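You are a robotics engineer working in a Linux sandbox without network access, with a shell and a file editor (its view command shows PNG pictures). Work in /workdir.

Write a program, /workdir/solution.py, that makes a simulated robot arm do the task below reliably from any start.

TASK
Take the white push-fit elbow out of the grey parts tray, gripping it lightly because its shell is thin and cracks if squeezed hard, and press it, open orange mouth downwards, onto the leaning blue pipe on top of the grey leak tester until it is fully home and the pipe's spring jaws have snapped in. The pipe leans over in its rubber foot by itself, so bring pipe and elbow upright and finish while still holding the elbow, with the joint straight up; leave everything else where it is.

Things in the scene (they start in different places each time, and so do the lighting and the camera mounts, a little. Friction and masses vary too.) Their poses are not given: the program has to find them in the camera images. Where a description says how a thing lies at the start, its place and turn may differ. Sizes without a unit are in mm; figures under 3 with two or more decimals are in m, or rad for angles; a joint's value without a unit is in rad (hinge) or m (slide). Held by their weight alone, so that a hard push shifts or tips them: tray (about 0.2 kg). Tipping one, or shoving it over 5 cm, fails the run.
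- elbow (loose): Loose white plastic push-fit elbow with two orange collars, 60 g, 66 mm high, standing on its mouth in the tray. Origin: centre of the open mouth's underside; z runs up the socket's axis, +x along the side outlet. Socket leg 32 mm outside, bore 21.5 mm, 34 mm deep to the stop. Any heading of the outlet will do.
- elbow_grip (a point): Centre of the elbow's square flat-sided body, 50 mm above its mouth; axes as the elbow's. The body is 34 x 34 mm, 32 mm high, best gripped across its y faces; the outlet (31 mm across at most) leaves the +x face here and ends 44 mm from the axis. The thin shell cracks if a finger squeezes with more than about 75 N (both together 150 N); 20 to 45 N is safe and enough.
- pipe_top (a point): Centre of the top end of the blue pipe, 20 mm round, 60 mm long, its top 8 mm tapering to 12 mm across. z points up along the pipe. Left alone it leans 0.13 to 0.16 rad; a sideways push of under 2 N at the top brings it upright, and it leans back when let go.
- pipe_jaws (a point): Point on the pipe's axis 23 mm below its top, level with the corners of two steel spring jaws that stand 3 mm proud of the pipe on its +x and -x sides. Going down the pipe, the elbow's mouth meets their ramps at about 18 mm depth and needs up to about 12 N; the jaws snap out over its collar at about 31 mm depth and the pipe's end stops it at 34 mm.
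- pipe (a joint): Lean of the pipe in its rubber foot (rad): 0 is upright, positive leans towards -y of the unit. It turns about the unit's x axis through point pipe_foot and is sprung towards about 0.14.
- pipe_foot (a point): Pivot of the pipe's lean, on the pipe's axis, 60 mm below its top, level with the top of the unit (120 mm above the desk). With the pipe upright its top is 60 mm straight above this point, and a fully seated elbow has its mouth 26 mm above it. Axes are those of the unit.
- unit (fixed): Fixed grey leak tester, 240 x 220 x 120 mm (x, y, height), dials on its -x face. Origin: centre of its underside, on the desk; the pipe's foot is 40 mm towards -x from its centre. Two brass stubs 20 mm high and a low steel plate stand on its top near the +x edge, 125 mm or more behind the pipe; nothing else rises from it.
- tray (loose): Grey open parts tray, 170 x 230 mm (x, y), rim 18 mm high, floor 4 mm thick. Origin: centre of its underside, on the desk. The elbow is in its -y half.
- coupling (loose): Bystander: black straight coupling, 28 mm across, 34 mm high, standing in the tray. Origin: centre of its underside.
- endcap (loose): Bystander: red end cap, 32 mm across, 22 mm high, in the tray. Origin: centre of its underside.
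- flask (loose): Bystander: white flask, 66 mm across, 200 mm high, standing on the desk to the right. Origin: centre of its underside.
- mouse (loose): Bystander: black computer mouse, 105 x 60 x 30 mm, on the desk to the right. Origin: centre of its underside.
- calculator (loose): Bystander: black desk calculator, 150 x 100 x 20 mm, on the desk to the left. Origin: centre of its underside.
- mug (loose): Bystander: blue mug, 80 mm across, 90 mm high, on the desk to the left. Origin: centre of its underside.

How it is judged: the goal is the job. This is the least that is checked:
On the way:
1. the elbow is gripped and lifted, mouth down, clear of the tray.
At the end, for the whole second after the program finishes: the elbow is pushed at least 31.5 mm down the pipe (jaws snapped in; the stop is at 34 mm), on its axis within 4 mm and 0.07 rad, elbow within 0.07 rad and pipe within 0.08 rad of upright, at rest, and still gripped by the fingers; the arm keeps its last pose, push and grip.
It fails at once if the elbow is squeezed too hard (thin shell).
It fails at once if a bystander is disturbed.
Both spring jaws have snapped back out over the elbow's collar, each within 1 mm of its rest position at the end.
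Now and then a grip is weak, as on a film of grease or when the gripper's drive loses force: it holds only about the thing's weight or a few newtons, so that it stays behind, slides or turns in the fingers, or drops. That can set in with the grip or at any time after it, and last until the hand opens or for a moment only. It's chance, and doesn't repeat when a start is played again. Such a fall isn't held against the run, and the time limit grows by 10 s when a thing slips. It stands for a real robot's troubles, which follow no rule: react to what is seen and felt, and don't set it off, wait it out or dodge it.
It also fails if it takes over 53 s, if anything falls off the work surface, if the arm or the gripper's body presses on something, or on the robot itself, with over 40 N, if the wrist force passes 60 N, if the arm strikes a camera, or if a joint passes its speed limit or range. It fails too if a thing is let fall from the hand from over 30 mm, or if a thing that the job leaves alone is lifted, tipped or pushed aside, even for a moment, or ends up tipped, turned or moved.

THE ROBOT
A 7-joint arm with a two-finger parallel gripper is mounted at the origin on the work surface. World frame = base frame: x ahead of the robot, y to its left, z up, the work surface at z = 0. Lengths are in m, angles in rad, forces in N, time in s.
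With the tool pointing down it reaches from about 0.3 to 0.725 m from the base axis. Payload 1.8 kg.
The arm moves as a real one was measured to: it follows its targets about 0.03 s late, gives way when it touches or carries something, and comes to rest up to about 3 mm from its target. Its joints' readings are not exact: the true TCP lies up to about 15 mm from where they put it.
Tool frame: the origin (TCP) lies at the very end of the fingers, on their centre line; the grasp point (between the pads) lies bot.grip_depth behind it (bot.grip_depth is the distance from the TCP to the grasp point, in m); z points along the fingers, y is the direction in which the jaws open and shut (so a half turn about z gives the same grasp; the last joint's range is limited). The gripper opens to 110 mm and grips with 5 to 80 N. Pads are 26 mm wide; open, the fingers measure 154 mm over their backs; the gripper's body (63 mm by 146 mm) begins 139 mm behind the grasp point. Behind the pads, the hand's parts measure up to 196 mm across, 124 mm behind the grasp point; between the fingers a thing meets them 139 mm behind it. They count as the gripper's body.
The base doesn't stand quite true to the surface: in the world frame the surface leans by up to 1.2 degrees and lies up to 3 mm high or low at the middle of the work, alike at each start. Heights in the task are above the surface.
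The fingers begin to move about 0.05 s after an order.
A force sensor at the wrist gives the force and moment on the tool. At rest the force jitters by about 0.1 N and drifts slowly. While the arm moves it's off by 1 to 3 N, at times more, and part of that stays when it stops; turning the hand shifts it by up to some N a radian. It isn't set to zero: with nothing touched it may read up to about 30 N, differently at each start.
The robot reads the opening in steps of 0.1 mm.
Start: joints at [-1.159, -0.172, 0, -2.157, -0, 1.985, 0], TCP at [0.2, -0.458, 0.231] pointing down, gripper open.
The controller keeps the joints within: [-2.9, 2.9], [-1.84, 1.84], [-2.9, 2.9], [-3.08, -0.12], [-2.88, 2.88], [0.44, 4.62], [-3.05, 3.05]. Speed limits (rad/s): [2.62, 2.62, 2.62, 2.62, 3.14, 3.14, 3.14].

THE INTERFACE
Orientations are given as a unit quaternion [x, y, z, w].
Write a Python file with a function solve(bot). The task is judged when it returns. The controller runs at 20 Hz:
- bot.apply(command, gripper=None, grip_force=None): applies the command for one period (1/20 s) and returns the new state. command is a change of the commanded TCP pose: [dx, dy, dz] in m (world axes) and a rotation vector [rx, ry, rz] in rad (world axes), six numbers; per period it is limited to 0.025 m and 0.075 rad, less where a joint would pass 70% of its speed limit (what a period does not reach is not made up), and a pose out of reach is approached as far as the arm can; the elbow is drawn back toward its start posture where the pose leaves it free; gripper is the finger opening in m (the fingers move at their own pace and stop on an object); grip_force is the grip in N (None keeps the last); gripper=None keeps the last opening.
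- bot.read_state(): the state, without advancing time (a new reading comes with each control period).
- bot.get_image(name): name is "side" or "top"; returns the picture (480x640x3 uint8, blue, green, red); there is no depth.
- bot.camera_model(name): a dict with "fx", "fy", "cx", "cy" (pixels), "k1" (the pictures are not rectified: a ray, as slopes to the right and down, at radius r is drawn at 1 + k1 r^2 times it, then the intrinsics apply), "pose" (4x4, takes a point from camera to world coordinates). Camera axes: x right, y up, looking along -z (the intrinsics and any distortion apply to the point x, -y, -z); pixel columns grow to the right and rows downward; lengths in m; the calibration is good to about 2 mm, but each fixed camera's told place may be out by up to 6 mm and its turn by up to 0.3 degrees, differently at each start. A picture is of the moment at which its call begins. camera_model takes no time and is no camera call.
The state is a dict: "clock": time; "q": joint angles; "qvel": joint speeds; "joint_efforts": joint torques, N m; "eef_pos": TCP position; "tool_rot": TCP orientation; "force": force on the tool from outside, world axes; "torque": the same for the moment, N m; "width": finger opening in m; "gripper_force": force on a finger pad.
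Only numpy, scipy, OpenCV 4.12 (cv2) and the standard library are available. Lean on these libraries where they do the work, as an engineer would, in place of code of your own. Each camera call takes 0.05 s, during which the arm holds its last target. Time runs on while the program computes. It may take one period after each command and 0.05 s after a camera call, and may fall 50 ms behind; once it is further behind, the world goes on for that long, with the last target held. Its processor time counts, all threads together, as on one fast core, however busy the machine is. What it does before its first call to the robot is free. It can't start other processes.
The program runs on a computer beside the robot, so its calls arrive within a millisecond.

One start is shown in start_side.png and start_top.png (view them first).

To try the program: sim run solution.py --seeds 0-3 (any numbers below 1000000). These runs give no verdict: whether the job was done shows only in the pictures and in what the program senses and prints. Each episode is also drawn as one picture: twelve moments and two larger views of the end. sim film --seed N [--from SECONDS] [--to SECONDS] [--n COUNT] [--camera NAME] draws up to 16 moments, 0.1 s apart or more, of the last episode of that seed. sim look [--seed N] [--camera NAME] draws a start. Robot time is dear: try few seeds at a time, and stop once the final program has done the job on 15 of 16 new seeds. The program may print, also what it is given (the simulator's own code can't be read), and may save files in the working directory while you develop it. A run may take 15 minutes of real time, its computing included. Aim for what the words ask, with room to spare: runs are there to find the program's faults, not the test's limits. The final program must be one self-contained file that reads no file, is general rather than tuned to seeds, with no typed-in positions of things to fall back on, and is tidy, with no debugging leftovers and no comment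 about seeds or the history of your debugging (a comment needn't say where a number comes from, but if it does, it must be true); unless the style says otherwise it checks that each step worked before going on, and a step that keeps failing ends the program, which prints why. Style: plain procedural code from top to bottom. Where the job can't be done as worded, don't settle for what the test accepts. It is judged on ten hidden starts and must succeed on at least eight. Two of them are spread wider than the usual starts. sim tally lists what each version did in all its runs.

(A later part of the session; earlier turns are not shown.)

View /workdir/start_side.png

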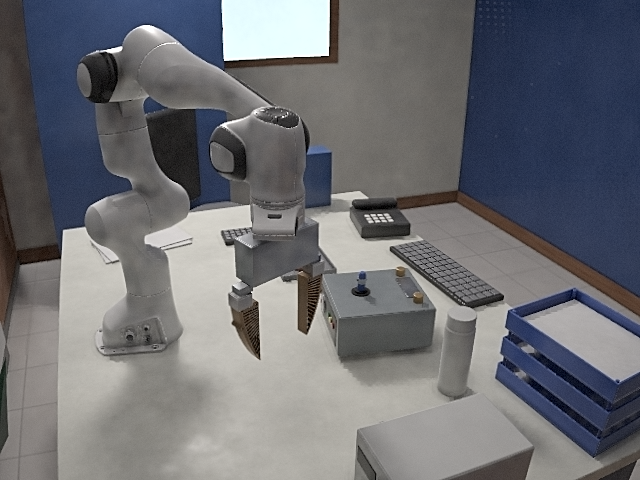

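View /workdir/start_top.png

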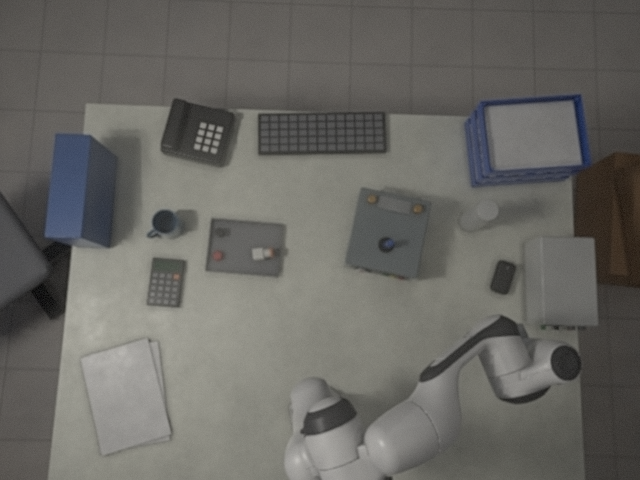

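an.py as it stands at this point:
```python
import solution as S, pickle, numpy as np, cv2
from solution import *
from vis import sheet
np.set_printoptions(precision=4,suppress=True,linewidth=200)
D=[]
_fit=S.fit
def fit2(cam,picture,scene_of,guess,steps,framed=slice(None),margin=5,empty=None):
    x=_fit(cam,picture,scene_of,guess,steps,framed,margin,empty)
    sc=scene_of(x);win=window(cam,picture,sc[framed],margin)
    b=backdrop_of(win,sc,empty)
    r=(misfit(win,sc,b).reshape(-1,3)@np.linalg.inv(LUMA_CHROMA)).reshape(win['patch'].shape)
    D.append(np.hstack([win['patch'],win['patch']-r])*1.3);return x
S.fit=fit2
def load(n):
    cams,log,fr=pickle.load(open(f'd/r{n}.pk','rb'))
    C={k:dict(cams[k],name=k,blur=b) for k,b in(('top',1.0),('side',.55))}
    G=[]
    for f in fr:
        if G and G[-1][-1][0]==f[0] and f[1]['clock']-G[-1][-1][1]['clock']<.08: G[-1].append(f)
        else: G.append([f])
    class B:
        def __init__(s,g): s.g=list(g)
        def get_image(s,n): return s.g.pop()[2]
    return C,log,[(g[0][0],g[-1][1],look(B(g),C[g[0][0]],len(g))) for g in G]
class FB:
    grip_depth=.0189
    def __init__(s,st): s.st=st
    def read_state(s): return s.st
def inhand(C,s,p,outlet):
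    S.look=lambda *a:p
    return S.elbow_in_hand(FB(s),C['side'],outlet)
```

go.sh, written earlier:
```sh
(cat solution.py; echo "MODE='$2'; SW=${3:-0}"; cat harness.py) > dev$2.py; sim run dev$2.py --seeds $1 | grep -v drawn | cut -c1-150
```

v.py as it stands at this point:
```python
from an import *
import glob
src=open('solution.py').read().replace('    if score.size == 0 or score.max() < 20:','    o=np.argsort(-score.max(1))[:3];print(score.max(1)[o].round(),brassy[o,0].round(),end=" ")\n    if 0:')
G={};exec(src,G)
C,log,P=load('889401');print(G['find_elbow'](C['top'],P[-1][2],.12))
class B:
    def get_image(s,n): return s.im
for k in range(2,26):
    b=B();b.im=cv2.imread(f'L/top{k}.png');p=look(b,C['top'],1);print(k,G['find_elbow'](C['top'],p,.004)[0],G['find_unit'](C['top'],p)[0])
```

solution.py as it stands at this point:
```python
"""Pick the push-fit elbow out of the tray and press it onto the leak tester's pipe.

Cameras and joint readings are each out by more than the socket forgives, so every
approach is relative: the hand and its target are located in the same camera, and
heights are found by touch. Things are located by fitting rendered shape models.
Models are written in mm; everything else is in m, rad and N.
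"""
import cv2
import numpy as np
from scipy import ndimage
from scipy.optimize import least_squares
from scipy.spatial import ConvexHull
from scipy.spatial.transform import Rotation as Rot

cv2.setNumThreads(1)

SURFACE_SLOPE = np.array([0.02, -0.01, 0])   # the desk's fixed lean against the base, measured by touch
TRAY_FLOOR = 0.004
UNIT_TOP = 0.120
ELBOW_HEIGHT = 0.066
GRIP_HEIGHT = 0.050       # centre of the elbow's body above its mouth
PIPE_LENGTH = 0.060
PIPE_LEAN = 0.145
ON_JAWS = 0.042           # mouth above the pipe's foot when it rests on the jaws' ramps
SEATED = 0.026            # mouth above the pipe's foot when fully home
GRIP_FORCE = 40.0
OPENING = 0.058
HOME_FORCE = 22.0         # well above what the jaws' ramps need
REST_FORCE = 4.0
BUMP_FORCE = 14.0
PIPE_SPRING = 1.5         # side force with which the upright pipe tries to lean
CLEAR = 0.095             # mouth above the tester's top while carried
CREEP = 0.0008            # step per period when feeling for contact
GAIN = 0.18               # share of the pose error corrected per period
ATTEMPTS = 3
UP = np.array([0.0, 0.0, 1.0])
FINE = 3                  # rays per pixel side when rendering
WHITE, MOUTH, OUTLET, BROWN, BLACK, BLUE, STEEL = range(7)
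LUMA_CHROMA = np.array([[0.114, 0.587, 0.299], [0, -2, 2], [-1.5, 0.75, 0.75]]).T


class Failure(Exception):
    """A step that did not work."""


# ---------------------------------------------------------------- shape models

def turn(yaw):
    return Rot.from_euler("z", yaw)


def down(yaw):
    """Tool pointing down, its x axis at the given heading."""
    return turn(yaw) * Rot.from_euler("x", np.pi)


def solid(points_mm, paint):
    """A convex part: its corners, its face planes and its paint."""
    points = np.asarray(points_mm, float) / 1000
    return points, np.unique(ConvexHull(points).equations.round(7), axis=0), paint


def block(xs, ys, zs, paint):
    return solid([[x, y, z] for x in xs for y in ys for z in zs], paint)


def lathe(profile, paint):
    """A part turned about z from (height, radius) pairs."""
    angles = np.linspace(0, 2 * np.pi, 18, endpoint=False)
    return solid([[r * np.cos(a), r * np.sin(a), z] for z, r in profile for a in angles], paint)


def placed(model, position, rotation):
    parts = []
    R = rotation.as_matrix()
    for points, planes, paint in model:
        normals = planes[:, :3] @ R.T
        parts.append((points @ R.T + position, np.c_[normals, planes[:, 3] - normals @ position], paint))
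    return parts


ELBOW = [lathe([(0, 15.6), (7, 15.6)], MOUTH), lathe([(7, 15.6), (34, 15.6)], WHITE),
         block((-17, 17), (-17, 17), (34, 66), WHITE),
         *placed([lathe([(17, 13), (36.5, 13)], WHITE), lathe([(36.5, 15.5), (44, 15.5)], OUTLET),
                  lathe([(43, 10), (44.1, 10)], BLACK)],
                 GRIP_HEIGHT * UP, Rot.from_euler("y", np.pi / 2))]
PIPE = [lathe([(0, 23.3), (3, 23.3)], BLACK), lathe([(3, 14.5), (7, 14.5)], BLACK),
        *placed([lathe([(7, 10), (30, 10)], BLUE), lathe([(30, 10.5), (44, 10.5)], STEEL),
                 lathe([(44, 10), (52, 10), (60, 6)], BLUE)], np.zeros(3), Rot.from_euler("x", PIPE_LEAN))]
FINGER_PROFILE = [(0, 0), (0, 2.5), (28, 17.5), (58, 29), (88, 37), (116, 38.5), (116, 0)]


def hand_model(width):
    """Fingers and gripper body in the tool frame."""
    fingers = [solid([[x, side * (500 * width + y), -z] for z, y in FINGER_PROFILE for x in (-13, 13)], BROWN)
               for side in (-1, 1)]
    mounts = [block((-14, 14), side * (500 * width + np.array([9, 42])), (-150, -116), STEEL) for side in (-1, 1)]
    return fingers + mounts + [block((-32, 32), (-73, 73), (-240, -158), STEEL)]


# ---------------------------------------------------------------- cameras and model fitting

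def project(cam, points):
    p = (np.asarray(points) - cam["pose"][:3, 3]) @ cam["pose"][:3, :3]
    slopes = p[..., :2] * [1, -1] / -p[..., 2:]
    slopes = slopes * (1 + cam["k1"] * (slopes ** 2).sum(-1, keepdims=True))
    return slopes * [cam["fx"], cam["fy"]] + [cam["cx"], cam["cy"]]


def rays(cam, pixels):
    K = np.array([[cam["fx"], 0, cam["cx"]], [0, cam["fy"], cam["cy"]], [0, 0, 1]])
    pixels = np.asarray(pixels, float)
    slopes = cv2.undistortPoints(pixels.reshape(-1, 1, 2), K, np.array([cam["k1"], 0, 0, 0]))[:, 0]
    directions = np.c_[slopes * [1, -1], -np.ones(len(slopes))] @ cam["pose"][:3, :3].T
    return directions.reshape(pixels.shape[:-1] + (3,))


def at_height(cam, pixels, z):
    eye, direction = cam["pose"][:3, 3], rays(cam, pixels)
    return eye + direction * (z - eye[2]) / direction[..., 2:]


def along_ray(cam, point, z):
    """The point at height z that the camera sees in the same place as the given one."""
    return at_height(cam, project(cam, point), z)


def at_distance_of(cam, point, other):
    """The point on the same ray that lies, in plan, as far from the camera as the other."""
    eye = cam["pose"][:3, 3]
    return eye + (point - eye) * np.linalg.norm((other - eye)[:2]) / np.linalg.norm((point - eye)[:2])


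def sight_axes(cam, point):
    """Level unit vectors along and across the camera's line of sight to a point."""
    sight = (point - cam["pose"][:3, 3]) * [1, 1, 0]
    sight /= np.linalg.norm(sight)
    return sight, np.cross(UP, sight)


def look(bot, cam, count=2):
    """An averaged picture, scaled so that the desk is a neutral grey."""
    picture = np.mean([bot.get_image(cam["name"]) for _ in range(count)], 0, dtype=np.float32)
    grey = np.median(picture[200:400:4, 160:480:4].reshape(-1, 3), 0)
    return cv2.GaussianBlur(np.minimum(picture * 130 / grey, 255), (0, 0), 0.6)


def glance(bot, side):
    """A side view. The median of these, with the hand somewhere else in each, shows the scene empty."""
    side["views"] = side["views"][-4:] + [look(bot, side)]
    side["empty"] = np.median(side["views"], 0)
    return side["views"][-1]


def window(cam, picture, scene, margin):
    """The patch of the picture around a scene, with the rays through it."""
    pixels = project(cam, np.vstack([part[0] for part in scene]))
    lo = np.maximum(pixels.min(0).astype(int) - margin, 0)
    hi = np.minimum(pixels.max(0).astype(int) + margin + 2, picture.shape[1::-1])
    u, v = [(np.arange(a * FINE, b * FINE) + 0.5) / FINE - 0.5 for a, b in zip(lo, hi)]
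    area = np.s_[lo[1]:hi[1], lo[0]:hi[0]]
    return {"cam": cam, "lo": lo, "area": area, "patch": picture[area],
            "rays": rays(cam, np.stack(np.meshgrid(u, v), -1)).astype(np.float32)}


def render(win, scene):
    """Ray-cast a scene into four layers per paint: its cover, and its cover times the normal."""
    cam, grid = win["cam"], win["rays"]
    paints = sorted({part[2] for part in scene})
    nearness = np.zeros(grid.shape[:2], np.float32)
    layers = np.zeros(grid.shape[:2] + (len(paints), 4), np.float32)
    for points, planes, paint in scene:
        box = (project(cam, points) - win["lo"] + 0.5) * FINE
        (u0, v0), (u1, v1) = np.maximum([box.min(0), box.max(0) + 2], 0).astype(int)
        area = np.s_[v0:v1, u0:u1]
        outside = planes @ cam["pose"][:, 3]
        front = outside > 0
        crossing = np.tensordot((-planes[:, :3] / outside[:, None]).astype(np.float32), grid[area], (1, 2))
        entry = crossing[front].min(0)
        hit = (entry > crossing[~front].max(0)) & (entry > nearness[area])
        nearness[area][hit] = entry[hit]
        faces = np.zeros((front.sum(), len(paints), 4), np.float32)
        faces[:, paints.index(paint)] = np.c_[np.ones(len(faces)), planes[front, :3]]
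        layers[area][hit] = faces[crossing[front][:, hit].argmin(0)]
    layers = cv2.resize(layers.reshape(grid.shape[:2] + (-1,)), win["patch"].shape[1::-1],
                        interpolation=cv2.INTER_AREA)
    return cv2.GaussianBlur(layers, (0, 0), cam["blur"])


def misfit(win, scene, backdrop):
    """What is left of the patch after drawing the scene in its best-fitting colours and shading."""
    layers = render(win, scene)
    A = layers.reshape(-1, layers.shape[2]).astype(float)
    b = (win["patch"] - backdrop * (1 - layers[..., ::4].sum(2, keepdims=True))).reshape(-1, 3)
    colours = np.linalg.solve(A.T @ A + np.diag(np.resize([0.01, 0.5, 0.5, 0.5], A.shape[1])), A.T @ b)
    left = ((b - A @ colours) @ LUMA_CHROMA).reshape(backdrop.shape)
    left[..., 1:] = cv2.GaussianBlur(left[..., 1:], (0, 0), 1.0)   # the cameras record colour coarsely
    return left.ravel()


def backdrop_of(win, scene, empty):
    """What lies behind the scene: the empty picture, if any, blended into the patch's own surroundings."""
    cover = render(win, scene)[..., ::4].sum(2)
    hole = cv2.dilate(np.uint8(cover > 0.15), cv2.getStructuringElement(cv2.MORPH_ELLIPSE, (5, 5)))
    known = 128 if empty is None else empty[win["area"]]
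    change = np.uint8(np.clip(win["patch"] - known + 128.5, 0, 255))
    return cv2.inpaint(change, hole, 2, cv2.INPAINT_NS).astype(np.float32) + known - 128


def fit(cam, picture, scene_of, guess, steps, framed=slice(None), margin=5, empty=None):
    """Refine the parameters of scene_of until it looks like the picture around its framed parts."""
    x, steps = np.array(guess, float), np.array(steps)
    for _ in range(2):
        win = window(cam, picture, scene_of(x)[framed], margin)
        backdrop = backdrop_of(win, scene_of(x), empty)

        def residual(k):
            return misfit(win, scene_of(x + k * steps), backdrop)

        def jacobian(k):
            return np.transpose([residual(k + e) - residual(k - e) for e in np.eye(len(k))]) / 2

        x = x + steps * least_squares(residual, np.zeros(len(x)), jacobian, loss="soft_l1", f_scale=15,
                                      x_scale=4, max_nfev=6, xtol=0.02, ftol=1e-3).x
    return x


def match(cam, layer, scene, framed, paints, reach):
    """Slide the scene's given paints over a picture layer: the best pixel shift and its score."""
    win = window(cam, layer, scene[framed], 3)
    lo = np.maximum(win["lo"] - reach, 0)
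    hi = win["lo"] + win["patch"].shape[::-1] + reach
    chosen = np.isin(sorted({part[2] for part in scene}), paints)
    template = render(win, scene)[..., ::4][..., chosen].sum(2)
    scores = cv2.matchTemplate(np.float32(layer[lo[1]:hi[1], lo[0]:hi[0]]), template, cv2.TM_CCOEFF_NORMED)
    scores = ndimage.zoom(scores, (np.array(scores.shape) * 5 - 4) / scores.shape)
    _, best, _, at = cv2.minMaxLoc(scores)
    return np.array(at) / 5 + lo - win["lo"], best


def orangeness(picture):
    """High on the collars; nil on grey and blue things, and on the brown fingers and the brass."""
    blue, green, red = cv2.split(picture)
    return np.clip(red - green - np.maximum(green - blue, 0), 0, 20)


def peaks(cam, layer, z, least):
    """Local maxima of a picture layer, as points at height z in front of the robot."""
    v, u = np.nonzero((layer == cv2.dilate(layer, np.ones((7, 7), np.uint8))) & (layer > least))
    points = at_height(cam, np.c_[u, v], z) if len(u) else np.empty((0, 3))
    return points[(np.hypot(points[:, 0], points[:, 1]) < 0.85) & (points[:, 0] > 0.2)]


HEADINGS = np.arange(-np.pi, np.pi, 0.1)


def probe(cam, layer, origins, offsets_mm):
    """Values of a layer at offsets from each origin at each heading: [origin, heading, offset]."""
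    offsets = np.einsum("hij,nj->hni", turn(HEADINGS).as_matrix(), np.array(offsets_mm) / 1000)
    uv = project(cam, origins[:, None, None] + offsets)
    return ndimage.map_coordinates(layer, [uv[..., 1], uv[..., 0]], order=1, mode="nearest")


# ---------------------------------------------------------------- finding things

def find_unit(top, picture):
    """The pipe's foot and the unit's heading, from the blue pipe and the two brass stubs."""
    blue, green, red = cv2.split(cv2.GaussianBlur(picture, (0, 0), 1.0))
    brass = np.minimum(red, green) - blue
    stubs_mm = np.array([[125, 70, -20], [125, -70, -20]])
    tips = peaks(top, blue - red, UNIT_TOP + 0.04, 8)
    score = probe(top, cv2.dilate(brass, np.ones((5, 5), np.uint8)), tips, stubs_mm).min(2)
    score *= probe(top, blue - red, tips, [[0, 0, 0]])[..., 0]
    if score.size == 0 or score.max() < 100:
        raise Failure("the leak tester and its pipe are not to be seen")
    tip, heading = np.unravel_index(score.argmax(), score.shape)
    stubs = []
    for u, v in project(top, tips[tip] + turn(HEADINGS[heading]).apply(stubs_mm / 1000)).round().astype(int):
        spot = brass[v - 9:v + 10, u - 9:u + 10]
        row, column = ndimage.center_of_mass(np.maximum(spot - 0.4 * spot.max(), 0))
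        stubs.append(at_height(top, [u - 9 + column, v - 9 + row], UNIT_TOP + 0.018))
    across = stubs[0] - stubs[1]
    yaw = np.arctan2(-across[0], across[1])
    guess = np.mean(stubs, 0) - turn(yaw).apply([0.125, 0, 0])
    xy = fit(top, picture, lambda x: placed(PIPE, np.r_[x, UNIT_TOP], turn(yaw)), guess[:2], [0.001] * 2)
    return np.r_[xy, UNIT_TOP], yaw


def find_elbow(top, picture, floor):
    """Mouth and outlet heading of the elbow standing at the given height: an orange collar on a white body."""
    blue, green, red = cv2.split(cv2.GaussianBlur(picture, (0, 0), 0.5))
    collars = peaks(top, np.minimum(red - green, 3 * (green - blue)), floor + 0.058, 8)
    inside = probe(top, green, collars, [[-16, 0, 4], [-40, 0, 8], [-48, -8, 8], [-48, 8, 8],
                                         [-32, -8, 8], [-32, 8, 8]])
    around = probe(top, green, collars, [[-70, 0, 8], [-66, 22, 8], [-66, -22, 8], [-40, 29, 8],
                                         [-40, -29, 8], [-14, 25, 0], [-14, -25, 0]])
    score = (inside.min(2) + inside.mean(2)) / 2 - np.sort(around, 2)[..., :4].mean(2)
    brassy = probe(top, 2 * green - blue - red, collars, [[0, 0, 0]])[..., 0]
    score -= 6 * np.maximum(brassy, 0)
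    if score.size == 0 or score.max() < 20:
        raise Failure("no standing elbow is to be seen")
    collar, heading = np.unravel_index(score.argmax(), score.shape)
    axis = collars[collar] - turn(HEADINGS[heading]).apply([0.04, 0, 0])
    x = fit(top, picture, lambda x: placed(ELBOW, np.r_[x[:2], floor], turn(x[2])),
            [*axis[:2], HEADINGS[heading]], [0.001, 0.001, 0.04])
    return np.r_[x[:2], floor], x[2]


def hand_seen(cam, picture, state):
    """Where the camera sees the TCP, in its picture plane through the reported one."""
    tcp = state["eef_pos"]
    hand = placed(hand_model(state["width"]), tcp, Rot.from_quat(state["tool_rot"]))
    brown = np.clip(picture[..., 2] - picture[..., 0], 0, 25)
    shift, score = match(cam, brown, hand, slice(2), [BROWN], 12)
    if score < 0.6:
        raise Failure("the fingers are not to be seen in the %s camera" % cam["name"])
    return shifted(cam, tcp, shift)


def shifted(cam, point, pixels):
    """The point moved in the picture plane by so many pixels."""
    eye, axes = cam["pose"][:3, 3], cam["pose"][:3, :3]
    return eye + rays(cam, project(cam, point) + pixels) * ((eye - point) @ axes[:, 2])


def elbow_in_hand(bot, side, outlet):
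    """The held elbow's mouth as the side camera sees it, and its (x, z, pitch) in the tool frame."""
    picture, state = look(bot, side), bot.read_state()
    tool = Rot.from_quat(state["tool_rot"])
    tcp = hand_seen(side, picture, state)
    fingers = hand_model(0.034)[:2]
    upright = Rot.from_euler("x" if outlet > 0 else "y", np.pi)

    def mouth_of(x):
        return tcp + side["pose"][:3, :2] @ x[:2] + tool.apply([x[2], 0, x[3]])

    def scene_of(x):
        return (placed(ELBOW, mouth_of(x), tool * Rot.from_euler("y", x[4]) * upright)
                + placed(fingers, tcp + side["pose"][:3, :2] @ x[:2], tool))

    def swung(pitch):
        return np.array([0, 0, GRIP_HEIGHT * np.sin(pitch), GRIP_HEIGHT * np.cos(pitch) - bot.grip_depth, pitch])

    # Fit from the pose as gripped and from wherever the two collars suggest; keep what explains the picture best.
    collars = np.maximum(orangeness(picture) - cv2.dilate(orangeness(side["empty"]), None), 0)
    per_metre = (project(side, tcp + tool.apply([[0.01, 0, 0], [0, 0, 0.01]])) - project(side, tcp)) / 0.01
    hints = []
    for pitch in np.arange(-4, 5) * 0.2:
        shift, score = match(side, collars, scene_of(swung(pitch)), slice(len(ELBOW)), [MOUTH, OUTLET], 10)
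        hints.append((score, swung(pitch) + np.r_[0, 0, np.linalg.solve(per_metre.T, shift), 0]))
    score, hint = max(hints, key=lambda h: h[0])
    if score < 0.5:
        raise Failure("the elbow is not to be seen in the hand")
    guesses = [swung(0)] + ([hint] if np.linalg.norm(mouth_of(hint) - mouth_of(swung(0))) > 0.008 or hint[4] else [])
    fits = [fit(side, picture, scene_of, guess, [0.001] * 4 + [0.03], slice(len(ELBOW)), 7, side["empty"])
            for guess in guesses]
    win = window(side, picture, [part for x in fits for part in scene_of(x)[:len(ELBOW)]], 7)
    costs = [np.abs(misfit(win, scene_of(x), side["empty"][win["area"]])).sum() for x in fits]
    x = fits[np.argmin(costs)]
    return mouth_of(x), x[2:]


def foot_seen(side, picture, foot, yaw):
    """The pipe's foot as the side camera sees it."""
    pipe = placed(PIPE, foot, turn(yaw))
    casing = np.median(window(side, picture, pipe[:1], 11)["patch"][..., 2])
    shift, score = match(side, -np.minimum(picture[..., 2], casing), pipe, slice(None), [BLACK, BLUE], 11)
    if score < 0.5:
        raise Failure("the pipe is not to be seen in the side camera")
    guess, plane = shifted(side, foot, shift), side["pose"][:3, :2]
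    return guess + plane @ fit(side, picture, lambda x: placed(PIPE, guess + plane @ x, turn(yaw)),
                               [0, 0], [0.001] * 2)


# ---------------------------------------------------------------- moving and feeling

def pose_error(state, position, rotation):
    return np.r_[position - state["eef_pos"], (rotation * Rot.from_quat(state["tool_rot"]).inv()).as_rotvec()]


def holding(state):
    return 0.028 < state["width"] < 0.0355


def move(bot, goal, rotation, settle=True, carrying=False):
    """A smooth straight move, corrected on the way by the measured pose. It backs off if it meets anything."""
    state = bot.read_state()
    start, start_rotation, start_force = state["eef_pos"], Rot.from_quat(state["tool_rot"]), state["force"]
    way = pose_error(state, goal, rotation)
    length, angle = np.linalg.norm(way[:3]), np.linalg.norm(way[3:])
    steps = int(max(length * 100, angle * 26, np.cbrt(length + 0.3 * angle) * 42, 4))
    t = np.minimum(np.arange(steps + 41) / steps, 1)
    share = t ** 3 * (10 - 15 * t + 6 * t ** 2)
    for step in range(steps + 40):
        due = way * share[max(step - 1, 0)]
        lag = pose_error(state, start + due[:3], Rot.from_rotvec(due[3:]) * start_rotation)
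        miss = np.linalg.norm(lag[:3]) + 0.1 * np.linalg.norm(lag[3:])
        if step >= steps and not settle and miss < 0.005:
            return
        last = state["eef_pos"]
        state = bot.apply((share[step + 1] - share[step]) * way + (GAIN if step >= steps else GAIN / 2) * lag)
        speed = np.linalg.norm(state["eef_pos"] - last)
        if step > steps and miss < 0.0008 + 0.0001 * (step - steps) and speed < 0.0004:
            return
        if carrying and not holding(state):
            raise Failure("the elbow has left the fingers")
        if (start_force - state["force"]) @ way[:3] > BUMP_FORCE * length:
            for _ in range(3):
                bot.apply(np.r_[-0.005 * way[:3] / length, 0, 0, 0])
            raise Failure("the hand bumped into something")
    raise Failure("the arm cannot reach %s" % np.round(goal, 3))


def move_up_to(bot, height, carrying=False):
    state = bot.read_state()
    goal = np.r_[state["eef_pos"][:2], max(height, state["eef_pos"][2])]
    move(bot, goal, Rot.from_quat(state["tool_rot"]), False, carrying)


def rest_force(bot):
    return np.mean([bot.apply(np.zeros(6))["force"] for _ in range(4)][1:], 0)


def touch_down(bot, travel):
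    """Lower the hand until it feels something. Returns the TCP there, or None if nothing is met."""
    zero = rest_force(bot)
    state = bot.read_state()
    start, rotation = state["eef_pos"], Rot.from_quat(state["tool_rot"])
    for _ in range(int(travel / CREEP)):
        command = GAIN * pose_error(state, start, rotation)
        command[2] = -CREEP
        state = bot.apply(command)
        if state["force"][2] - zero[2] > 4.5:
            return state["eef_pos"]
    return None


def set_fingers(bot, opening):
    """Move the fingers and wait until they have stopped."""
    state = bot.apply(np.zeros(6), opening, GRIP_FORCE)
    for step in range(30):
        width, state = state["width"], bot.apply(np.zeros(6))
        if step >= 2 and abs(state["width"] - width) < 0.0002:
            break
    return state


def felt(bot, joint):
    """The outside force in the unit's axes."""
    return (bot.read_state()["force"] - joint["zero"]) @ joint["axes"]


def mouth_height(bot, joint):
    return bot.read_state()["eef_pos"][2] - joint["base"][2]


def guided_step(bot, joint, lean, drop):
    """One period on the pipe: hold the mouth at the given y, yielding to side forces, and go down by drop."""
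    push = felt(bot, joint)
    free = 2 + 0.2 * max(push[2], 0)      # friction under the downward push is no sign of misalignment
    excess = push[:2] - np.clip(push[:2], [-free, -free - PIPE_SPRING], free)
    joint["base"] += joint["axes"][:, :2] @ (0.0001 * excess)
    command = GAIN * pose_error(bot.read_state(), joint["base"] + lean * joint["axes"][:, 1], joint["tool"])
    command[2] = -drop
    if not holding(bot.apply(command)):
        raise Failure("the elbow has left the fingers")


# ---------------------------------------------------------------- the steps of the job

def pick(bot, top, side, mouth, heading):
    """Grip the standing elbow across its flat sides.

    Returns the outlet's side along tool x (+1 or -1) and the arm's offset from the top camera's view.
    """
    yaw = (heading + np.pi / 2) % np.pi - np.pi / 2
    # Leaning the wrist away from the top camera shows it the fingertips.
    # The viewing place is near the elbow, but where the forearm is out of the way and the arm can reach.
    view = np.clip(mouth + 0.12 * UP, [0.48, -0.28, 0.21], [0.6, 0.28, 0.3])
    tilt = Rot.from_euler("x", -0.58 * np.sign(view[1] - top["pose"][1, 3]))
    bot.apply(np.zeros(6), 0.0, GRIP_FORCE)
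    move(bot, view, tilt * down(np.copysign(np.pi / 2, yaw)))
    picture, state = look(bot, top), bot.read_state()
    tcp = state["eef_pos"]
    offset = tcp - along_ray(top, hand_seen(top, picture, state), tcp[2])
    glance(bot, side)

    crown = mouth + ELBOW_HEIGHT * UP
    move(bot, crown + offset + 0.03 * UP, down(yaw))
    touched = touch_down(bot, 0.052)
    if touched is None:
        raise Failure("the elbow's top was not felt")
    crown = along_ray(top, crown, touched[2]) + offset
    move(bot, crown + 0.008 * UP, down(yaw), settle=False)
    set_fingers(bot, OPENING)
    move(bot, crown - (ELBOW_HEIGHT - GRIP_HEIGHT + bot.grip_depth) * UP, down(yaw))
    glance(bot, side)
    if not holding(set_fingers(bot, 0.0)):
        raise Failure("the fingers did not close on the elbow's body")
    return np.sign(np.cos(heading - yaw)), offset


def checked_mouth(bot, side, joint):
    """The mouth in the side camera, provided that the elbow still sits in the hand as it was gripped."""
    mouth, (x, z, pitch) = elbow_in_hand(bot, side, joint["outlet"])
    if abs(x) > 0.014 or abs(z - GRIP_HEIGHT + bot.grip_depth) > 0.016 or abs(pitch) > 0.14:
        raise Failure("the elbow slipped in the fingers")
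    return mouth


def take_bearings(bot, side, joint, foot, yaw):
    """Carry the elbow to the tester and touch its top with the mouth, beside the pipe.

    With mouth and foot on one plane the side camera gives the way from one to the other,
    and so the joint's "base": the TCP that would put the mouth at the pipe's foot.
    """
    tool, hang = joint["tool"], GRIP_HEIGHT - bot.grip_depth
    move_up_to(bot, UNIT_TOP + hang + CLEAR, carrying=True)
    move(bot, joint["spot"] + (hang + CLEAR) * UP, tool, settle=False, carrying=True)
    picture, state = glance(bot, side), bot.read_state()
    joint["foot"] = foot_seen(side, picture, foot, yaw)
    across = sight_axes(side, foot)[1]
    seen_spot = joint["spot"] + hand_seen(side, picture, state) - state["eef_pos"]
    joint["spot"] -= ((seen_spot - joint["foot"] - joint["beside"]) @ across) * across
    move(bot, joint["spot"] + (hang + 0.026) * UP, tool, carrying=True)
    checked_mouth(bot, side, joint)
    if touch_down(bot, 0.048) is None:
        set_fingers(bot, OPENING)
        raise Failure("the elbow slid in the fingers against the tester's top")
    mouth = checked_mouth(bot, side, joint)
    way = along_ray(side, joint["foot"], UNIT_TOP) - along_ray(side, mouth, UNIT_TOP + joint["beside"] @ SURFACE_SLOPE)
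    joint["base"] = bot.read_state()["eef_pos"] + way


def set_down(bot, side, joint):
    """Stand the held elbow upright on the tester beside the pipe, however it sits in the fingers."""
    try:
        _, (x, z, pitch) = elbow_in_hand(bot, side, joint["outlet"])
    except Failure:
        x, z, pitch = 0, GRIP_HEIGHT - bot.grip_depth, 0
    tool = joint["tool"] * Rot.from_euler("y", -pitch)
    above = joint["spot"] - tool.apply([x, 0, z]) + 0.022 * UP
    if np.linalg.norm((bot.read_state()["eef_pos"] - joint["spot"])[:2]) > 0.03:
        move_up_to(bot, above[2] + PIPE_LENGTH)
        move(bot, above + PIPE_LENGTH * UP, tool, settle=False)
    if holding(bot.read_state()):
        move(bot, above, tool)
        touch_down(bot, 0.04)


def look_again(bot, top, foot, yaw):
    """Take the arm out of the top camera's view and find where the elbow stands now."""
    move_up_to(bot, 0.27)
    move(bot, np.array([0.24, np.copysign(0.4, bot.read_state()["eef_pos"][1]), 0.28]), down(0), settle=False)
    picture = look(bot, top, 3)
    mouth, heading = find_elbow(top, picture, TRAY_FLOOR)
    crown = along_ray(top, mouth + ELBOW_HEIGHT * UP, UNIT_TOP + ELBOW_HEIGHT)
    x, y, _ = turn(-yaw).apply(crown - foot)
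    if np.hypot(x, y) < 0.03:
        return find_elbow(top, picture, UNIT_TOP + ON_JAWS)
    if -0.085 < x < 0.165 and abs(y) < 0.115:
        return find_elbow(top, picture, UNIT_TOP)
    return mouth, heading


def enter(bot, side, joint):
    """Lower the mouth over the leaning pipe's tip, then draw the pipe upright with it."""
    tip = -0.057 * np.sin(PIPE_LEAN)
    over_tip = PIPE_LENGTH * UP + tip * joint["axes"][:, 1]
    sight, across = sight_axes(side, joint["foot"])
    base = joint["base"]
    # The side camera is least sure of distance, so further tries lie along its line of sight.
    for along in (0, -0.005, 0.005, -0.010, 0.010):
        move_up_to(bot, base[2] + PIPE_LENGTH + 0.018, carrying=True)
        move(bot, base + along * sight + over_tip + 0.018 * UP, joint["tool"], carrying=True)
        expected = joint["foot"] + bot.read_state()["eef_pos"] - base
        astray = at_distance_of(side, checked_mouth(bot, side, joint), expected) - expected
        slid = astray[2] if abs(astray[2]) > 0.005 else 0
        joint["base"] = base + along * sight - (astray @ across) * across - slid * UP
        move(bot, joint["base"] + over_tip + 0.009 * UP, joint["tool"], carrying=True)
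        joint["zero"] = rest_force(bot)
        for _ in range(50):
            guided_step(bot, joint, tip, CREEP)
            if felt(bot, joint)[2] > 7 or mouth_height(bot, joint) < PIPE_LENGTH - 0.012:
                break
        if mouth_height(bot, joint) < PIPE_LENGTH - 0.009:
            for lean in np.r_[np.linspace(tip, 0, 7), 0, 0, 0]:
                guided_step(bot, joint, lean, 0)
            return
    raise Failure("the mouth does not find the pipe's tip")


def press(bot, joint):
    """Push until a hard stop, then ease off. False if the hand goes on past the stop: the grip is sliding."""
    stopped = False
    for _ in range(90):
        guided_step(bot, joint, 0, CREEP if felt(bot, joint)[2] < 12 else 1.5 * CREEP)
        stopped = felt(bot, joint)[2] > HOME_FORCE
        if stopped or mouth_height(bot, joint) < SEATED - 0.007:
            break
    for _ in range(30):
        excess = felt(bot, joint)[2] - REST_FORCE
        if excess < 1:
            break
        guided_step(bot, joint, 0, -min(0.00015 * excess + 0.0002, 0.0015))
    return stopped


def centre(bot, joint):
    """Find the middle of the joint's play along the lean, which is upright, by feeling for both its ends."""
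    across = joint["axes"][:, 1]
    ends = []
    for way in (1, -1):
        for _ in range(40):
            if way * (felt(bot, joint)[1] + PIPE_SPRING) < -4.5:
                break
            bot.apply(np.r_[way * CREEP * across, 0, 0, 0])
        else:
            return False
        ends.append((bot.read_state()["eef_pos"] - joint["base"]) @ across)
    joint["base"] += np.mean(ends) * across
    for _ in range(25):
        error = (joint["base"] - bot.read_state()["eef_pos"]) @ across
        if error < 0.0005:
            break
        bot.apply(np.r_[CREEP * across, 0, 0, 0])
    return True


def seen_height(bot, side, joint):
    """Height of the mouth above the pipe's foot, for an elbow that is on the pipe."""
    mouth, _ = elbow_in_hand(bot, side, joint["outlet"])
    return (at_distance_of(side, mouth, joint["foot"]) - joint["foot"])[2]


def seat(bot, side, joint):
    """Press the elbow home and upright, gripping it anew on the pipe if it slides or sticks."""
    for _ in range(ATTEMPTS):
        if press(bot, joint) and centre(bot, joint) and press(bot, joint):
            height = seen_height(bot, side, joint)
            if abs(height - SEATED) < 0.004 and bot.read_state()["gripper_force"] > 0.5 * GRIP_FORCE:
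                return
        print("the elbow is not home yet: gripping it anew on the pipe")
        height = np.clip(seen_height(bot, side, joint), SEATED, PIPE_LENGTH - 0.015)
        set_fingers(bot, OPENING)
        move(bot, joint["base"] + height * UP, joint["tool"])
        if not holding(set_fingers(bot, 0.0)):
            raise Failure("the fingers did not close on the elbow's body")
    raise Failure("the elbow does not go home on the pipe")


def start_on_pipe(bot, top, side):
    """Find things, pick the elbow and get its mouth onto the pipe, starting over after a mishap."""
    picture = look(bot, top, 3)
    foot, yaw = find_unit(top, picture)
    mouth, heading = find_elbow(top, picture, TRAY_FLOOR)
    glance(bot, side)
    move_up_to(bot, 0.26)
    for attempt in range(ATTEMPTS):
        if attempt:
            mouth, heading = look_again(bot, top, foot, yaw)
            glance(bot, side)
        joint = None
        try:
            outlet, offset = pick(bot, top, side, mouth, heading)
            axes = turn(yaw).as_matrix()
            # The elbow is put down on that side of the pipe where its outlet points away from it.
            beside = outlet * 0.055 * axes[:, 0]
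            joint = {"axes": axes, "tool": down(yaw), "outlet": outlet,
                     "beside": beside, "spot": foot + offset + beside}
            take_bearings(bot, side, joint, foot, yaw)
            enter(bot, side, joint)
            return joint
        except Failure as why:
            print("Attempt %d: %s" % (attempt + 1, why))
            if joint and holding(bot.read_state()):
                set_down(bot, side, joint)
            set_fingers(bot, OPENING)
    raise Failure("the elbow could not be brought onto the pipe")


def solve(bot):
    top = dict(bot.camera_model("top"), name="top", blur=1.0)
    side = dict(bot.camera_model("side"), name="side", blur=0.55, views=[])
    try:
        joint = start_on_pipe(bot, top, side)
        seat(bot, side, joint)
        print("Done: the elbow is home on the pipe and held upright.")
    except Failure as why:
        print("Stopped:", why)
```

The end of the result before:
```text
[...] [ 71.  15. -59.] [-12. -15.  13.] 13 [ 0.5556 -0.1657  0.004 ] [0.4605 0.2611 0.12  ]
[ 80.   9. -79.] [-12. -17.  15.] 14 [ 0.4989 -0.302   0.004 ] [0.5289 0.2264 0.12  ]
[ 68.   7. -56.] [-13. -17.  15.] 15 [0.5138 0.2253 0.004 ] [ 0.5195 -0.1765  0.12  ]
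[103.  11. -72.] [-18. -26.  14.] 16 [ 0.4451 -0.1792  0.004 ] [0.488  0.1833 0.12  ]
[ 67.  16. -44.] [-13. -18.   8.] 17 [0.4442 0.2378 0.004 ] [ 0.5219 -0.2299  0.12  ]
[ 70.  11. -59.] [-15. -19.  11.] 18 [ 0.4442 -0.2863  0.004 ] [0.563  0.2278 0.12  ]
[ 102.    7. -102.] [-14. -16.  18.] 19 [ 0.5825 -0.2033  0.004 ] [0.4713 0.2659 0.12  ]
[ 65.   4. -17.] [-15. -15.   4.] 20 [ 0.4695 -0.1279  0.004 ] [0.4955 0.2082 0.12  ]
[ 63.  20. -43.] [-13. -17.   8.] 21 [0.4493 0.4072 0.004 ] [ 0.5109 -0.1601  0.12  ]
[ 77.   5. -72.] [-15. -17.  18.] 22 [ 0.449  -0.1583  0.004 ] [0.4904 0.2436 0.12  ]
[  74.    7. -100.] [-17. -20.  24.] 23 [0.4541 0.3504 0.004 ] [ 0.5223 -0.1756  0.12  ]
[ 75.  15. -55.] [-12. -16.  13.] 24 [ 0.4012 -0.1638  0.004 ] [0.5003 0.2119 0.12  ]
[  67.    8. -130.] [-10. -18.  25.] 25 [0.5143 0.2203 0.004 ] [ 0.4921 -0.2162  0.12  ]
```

```bash
cd /workdir; sed -i 's/peaks(top, np.minimum(red - green, 3 \* (green - blue)), floor + 0.058, 8)/peaks(top, red - green, floor + 0.058, 8)/' solution.py; sed -i 's/print(score.max(1)\[o\].round(),brassy\[o,0\].round(),end=" ")/print(score.max(1)[o].round(),probe(top,red-green,collars,[[0,0,0]])[o,0,0].round(),probe(top,green-blue,collars,[[0,0,0]])[o,0,0].round(),end=" ")/' v.py; python3 v.py | cut -c1-120
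```

```text
[77.  8.  5.] [16. 59. 30.] [ 1. -2. 13.] (array([0.55  , 0.2492, 0.12  ]), np.float64(0.1259329061897804))
[77. 35. 15.] [22. 49. 11.] [ 8. -1. -0.] 2 [0.5653 0.2682 0.004 ] [ 0.4738 -0.1858  0.12  ]
[77. 21. 19.] [22. 63. 12.] [ 6. -2. -1.] 3 [ 0.564  -0.2234  0.004 ] [0.4782 0.1976 0.12  ]
[53. 13.  5.] [14.  9. 29.] [ 5.  1. 12.] 4 [0.5838 0.069  0.004 ] [ 0.5201 -0.1918  0.12  ]
[75. 23.  7.] [24. 10. 34.] [ 6. -1. 10.] 5 [ 0.5938 -0.2681  0.004 ] [0.459  0.2293 0.12  ]
[59. 18. 17.] [20. 28.  9.] [ 7. 13. -1.] 6 [0.4985 0.2888 0.004 ] [ 0.4869 -0.1926  0.12  ]
[80. 11.  8.] [21. 67. 29.] [ 7. -2. 13.] 7 [ 0.6596 -0.2245  0.004 ] [0.4828 0.2446 0.12  ]
[59.  5.  3.] [19. 25. 59.] [ 7.  9. -2.] 8 [0.5523 0.1811 0.004 ] [ 0.4751 -0.1631  0.12  ]
[76. 14. 12.] [21. 11. 52.] [ 4.  0. -2.] 9 [ 0.6143 -0.1947  0.004 ] [0.5052 0.2478 0.12  ]
[72. 12.  9.] [21. 11. 51.] [ 4. -0. -2.] 10 [0.6365 0.1661 0.004 ] [ 0.5443 -0.1916  0.12  ]
[52. 21.  8.] [17.  9. 30.] [ 4.  1. 10.] 11 [0.4955 0.2022 0.004 ] [ 0.4651 -0.1926  0.12  ]
[107.   7.   5.] [23. 33. 64.] [ 8. 12. -2.] 12 [ 0.4801 -0.1518  0.004 ] [0.4829 0.2253 0.12  ]
[70. 15.  9.] [18. 23. 57.] [ 5.  8. -1.] 13 [ 0.5556 -0.1657  0.004 ] [0.4605 0.2611 0.12  ]
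[79. 13.  9.] [19. 63. 28.] [ 6. -1. 11.] 14 [ 0.4988 -0.3021  0.004 ] [0.5289 0.2264 0.12  ]
[68.  7.  3.] [18. 26. 44.] [ 5.  9. -0.] 15 [0.5138 0.2253 0.004 ] [ 0.5195 -0.1765  0.12  ]
[106.  18.  11.] [26.  9. 38.] [ 6.  1. 13.] 16 [ 0.4452 -0.1791  0.004 ] [0.488  0.1833 0.12  ]
[67. 16. 16.] [20.  9. 26.] [7. 1. 9.] 17 [0.4442 0.2378 0.004 ] [ 0.5219 -0.2299  0.12  ]
[70. 11.  5.] [19. 29. 51.] [ 4. 10. -3.] 18 [ 0.4443 -0.2864  0.004 ] [0.563  0.2278 0.12  ]
[102.   7.   7.] [21. 55. 26.] [ 7. -0. 10.] 19 [ 0.5825 -0.2033  0.004 ] [0.4713 0.2659 0.12  ]
[66.  4. -0.] [20. 24. 69.] [ 5.  9. -4.] 20 [ 0.4694 -0.1279  0.004 ] [0.4955 0.2082 0.12  ]
[64. 30. 20.] [19. 47. 27.] [ 5. -2.  9.] 21 [0.4493 0.4072 0.004 ] [ 0.5109 -0.1601  0.12  ]
[77.  6.  5.] [21. 59. 30.] [ 6. -3. 13.] 22 [ 0.449  -0.1583  0.004 ] [0.4904 0.2436 0.12  ]
[74. 10.  8.] [25. 51. 29.] [ 7. -2.  8.] 23 [0.4541 0.3504 0.004 ] [ 0.5223 -0.1756  0.12  ]
[75. 16. 13.] [16. 23. 49.] [ 4.  8. -1.] 24 [ 0.4012 -0.1638  0.004 ] [0.5003 0.2119 0.12  ]
[67. 15.  8.] [16. 52. 27.] [ 6. -1.  9.] 25 [0.5143 0.2203 0.004 ] [ 0.4921 -0.2162  0.12  ]
```

```bash
cd /workdir; python3 - <<'E'
s=open('solution.py').read()
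a=s.index("    brassy = probe");b=s.index("    if score.size == 0 or score.max() < 20")
s=s[:a]+'''    # Brass is yellower than a collar and the end cap is redder.
    wrong_colour = 6 * np.maximum(2 * green - blue - red, 0) + 3 * np.maximum(red - green - 35, 0)
    score -= probe(top, wrong_colour, collars, [[0, 0, 0]])[..., 0]
'''+s[b:]
s=s.replace("score.max() < 20","score.max() < 28")
open('solution.py','w').write(s)
E
sh go.sh 21 touch; sh go.sh 22 swing 0.35; sh go.sh 24 onpipe;  sh go.sh 25 swing -0.45
```

```text
seed 21: stopped at 53.00 s: out of time (53.0 s, 2.16 s of it while the program computed)
  peaks (forces smoothed over 0.04 s; joint_speed as a share of its limit): {'wrist_N': 6.01, 'joint_speed': 0.49}
  printed:
    LOG d/r572400.pk
       0.2 find_elbow (array([0.4716, 0.3858, 0.004 ]), np.float64(-1.7190770247467446))
       17.6 elbow_in_hand [0.0034 0.0372 0.007 ]
       INJECT touch 17.6
    Attempt 1: the elbow slid in the fingers against the tester's top
       24.2 find_elbow (array([ 0.4966, -0.1845,  0.004 ]), np.float64(2.782146302898495))
       24.3 find_elbow (array([ 0.4787, -0.1668,  0.12  ]), np.float64(2.7885987534710828))
       36.6 elbow_in_hand [ 0.0007  0.0365 -0.0009]
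    Attempt 2: the elbow is not to be seen in the hand
       43.6 find_elbow (array([ 0.4991, -0.1783,  0.004 ]), np.float64(2.7911875774001476))
       43.7 find_elbow (array([ 0.4811, -0.161 ,  0.12  ]), np.float64(2.794436981451231))
       weak periods 37
1 run
seed 22: stopped at 53.00 s: out of time (53.0 s, 2.34 s of it while the program computed)
  peaks (forces smoothed over 0.04 s; joint_speed as a share of its limit): {'wrist_N': 5.96, 'joint_speed': 0.49}
  printed:
    LOG d/r889401.pk
       0.3 find_elbow (array([ 0.449 , -0.1585,  0.004 ]), np.float64(-1.3059829937621983))
       INJECT swing 9.1
       15.9 elbow_in_hand [-0.0129  0.0348 -0.2941]
    Attempt 1: the elbow slipped in the fingers
       16.4 elbow_in_hand [-0.013   0.0352 -0.2926]
       22.6 find_elbow (array([0.5629, 0.2697, 0.004 ]), np.float64(0.16018811919905457))
       22.6 find_elbow (array([0.5363, 0.2527, 0.12  ]), np.float64(0.163402995162146))
       35.1 elbow_in_hand [0.0037 0.0339 0.0652]
    Attempt 2: the elbow is not to be seen in the hand
       42.6 find_elbow (array([0.5684, 0.2665, 0.004 ]), np.float64(0.12017065538114755))
       42.7 find_elbow (array([0.5421, 0.2497, 0.12  ]), np.float64(0.11330661657198209))
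       weak periods 2
1 run
seed 24: stopped at 53.00 s: out of time (53.0 s, 3.05 s of it while the program computed)
  peaks (forces smoothed over 0.04 s; joint_speed as a share of its limit): {'wrist_N': 20.89, 'joint_speed': 0.54}
  printed:
    LOG d/r538029.pk
       0.3 find_elbow (array([ 0.4076, -0.1534,  0.004 ]), np.float64(0.2267773275894214))
       16.1 elbow_in_hand [0.0042 0.037  0.0178]
       18.0 elbow_in_hand [0.0051 0.0358 0.0334]
       18.0 take_bearings 
       20.2 elbow_in_hand [0.0036 0.0334 0.0132]
       INJECT onpipe 20.9
       23.1 elbow_in_hand [0.0049 0.0597 0.0207]
    Attempt 1: the elbow slipped in the fingers
       23.7 elbow_in_hand [0.0045 0.0604 0.0152]
       30.9 find_elbow (array([0.565 , 0.2429, 0.004 ]), np.float64(-0.028046510164736787))
       31.0 find_elbow (array([0.5399, 0.2303, 0.12  ]), np.float64(0.006195464967421229))
       43.5 elbow_in_hand [0.0046 0.0389 0.0328]
       45.4 elbow_in_hand [0.0061 0.0356 0.0624]
       45.4 take_bearings 
       47.4 elbow_in_hand [0.0061 0.0353 0.053 ]
       52.6 press (np.True_, np.float64(25.7), array([ 2.4, -3.1,  5. ]), 'along', np.float64(0.1), np.float64(1.0))
       weak periods 8
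1 run
seed 25: ran (28.19 s, 1.49 s of it while the program computed)
  peaks (forces smoothed over 0.04 s; joint_speed as a share of its limit): {'wrist_N': 6.0, 'joint_speed': 0.64}
  printed:
    LOG d/r193854.pk
       0.3 find_elbow (array([0.4935, 0.2086, 0.004 ]), np.float64(-0.47469991157923724))
       INJECT swing 11.6
       18.9 elbow_in_hand [0.0216 0.0326 0.477 ]
    Attempt 1: the elbow slipped in the fingers
       19.7 elbow_in_hand [0.0216 0.0331 0.4764]
    Stopped: the arm cannot reach [ 0.522 -0.236  0.27 ]
       weak periods 169
1 run
```

```bash
cd /workdir; cat > v.py <<'E'
from an import *
C,log,P=load('193854')
for s in [s for s in log if 10.5<s['clock']][::5]:print(round(s['clock'],2),round(s['width'],4),round(s['gripper_force'],1),s['eef_pos'],s['force'].round(1),s['q'].round(2))
E
python3 v.py; ls -t pics | head -1
```

```text
10.54 0.058 0.0 [0.4996 0.211  0.0737] [  0.7 -11.4   0.8] [-1.46 -0.53  1.8  -2.18  0.66  2.2   0.42]
10.79 0.058 0.0 [0.4975 0.2115 0.0588] [  0.7 -11.    2.2] [-1.49 -0.55  1.84 -2.19  0.69  2.22  0.4 ]
11.04 0.058 0.0 [0.4985 0.2101 0.0336] [  0.9 -11.4  -0.4] [-1.54 -0.6   1.91 -2.2   0.75  2.26  0.37]
11.29 0.058 0.0 [0.5    0.2117 0.0332] [  0.9 -11.    1.1] [-1.54 -0.6   1.91 -2.19  0.76  2.26  0.36]
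11.69 0.058 0.0 [0.4998 0.2111 0.0322] [  1.  -11.3   1.1] [-1.54 -0.61  1.9  -2.19  0.77  2.25  0.35]
11.94 0.058 0.0 [0.4958 0.2122 0.0326] [  0.1 -10.3   0.7] [-1.58 -0.62  1.91 -2.16  0.78  2.19  0.33]
12.19 0.058 0.0 [0.4952 0.2109 0.0346] [  1.4 -11.3   1.4] [-1.8  -0.66  2.01 -2.01  0.81  1.97  0.27]
12.44 0.058 0.0 [0.4941 0.2131 0.0327] [  1.7 -11.3   0.3] [-2.   -0.75  2.1  -1.82  0.86  1.74  0.22]
12.69 0.058 0.0 [0.4944 0.2153 0.0337] [  1.2 -11.4   0.6] [-2.06 -0.8   2.11 -1.76  0.88  1.65  0.21]
12.94 0.058 0.0 [0.4928 0.2154 0.0339] [  0.5 -11.1   0.9] [-2.05 -0.81  2.09 -1.76  0.9   1.64  0.2 ]
13.19 0.0489 0.0 [0.4925 0.2149 0.034 ] [  0.8 -11.    1. ] [-2.04 -0.83  2.08 -1.76  0.92  1.63  0.19]
13.44 0.0321 35.7 [0.4925 0.2151 0.0341] [  1.  -11.1   0.2] [-2.03 -0.84  2.06 -1.75  0.93  1.62  0.19]
13.69 0.0324 27.8 [0.4941 0.2154 0.0529] [  1.  -11.3  -2. ] [-2.01 -0.83  2.02 -1.74  0.92  1.58  0.19]
13.94 0.0324 27.8 [0.4937 0.2163 0.1227] [  1.  -11.7   0.5] [-1.97 -0.75  1.93 -1.7   0.86  1.48  0.24]
14.19 0.0324 27.8 [0.4928 0.2159 0.1964] [  1.4 -10.6   1. ] [-1.95 -0.69  1.86 -1.6   0.8   1.35  0.3 ]
14.44 0.0324 27.8 [0.4919 0.2157 0.2388] [  1.1 -11.3   1.8] [-1.96 -0.66  1.83 -1.52  0.79  1.26  0.34]
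14.69 0.0324 27.8 [0.4916 0.2142 0.242 ] [  0.6 -11.5   0.5] [-1.96 -0.67  1.83 -1.51  0.79  1.25  0.34]
14.94 0.0324 27.8 [0.4933 0.2063 0.2433] [ 1.3 -9.8  0.8] [-1.96 -0.67  1.8  -1.52  0.79  1.25  0.31]
15.19 0.0324 27.8 [0.4966 0.1671 0.2428] [  1.1 -10.5   0.6] [-1.94 -0.66  1.75 -1.57  0.74  1.29  0.22]
15.44 0.0324 27.8 [0.5011 0.0994 0.2446] [  1.5 -11.8   0.4] [-1.91 -0.62  1.67 -1.66  0.66  1.36  0.06]
15.69 0.0324 27.8 [0.5069 0.0121 0.2448] [  2.1 -11.7   0.1] [-1.91 -0.58  1.58 -1.75  0.58  1.48 -0.12]
15.94 0.0324 27.8 [ 0.5129 -0.0792  0.2453] [  1.7 -11.3  -0.5] [-1.95 -0.53  1.53 -1.82  0.51  1.61 -0.31]
16.19 0.0324 27.8 [ 0.5182 -0.1572  0.2461] [  0.8 -11.9   0.4] [-2.04 -0.47  1.53 -1.85  0.46  1.72 -0.47]
16.44 0.0324 27.8 [ 0.5224 -0.2086  0.2449] [  0.4 -11.7  -0.2] [-2.15 -0.44  1.57 -1.85  0.44  1.8  -0.57]
16.69 0.0324 27.8 [ 0.525  -0.2301  0.2456] [  0.9 -11.3   0.8] [-2.2  -0.43  1.6  -1.84  0.44  1.82 -0.62]
16.94 0.0324 27.8 [ 0.5256 -0.2335  0.2457] [  1.1 -10.9   0.3] [-2.21 -0.43  1.6  -1.84  0.44  1.82 -0.62]
17.43 0.0324 27.8 [ 0.5259 -0.2335  0.2411] [  0.9 -10.8   1.8] [-2.22 -0.43  1.61 -1.85  0.45  1.83 -0.63]
17.68 0.0324 27.8 [ 0.5246 -0.2353  0.2046] [  1.2 -11.4  -0.4] [-2.25 -0.45  1.65 -1.91  0.48  1.91 -0.65]
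17.93 0.0324 27.8 [ 0.5252 -0.2368  0.1794] [  0.7 -11.5  -0.4] [-2.27 -0.48  1.69 -1.95  0.52  1.97 -0.68]
18.18 0.0324 27.8 [ 0.5261 -0.2367  0.1781] [  1.1 -11.2   0.5] [-2.28 -0.48  1.7  -1.95  0.52  1.97 -0.68]
19.79 0.0324 27.8 [ 0.5259 -0.237   0.1773] [  0.8 -11.2   0.3] [-2.28 -0.49  1.69 -1.95  0.53  1.97 -0.69]
20.04 0.0324 27.8 [ 0.5239 -0.2359  0.1775] [  0.9 -11.2   0.5] [-2.36 -0.54  1.75 -1.87  0.53  1.87 -0.68]
20.29 0.0324 27.8 [ 0.5225 -0.2363  0.1781] [  1.2 -11.7   0.3] [-2.58 -0.71  1.9  -1.59  0.52  1.61 -0.66]
20.54 0.0324 27.8 [ 0.5217 -0.2376  0.179 ] [  1.7 -11.5  -0.3] [-2.79 -0.88  1.99 -1.27  0.54  1.34 -0.64]
20.79 0.0324 27.8 [ 0.5234 -0.2372  0.1813] [  1.3 -11.3  -0. ] [-2.85 -0.96  1.97 -1.13  0.58  1.23 -0.64]
21.04 0.0324 27.8 [ 0.5218 -0.2362  0.1827] [  0.9 -11.3   0.8] [-2.84 -0.97  1.95 -1.14  0.6   1.22 -0.65]
21.29 0.0324 27.8 [ 0.5214 -0.2365  0.1808] [  0.9 -11.5   0.3] [-2.84 -0.99  1.92 -1.14  0.62  1.22 -0.66]
21.54 0.0324 27.8 [ 0.5214 -0.2363  0.1809] [  1.1 -11.4   0.4] [-2.83 -1.    1.9  -1.14  0.64  1.21 -0.67]
21.79 0.0324 27.8 [ 0.521  -0.2358  0.1765] [  0.8 -11.5   0.5] [-2.82 -1.02  1.88 -1.14  0.65  1.21 -0.68]
22.04 0.0324 27.8 [ 0.5212 -0.236   0.173 ] [  1.1 -11.4   0.1] [-2.81 -1.03  1.87 -1.15  0.67  1.21 -0.68]
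22.29 0.0324 27.8 [ 0.5213 -0.2361  0.1688] [  1.  -11.3   0.3] [-2.81 -1.04  1.86 -1.16  0.68  1.22 -0.69]
22.54 0.0324 27.8 [ 0.5213 -0.2362  0.1648] [  1.  -11.3   0.8] [-2.8  -1.05  1.85 -1.17  0.69  1.22 -0.69]
22.79 0.0324 27.8 [ 0.5213 -0.2361  0.1609] [  1.  -11.4   0.6] [-2.8  -1.06  1.85 -1.17  0.7   1.23 -0.7 ]
23.04 0.0324 27.8 [ 0.5213 -0.2362  0.1568] [  0.9 -10.9   0.1] [-2.79 -1.07  1.84 -1.18  0.71  1.23 -0.7 ]
23.29 0.0324 27.8 [ 0.5209 -0.2362  0.1546] [  0.8 -11.3   3.3] [-2.79 -1.07  1.84 -1.19  0.71  1.23 -0.7 ]
23.54 0.0318 40.0 [ 0.5211 -0.2362  0.1507] [ 1.3 -9.4  9.9] [-2.79 -1.08  1.83 -1.19  0.72  1.24 -0.71]
23.79 0.0572 0.0 [ 0.5215 -0.2363  0.1481] [  0.8 -11.3   0.5] [-2.79 -1.08  1.83 -1.2   0.73  1.24 -0.71]
24.04 0.058 0.0 [ 0.5219 -0.237   0.1494] [  0.8 -11.    0.3] [-2.79 -1.09  1.83 -1.2   0.73  1.24 -0.71]
24.29 0.058 0.0 [ 0.5224 -0.2358  0.1777] [  0.4 -11.   -0.3] [-2.8  -1.07  1.8  -1.14  0.72  1.19 -0.71]
24.54 0.058 0.0 [ 0.5207 -0.2369  0.2365] [  1.  -11.7   1.6] [-2.87 -1.04  1.77 -0.98  0.73  1.05 -0.7 ]
24.79 0.058 0.0 [ 0.5177 -0.2322  0.2627] [  2.4 -10.1   0.6] [-2.9  -1.1   1.62 -0.89  0.85  0.94 -0.73]
25.04 0.058 0.0 [ 0.5164 -0.2332  0.267 ] [  1.  -11.3   1.5] [-2.9  -1.09  1.62 -0.89  0.84  0.94 -0.73]
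25.29 0.058 0.0 [ 0.5163 -0.2333  0.2665] [  1.1 -11.3   1.1] [-2.9  -1.09  1.62 -0.89  0.84  0.94 -0.73]
25.54 0.058 0.0 [ 0.5164 -0.2334  0.2674] [  1.1 -11.3   0.9] [-2.9  -1.09  1.62 -0.89  0.84  0.94 -0.73]
25.79 0.058 0.0 [ 0.5164 -0.2335  0.2675] [  1.1 -11.5   0.7] [-2.9  -1.09  1.62 -0.89  0.84  0.94 -0.73]
26.04 0.058 0.0 [ 0.5164 -0.2335  0.2676] [  1.  -11.4   0.9] [-2.9  -1.09  1.62 -0.89  0.84  0.94 -0.73]
26.29 0.058 0.0 [ 0.5163 -0.2335  0.2676] [  1.  -11.3   0.8] [-2.9  -1.09  1.62 -0.89  0.84  0.94 -0.73]
26.54 0.058 0.0 [ 0.5164 -0.2335  0.2676] [  1.  -11.5   0.9] [-2.9  -1.09  1.62 -0.89  0.84  0.94 -0.73]
26.79 0.058 0.0 [ 0.5164 -0.2335  0.2676] [  1.1 -11.2   0.8] [-2.9  -1.09  1.62 -0.89  0.84  0.94 -0.73]
film_36_25.png
```

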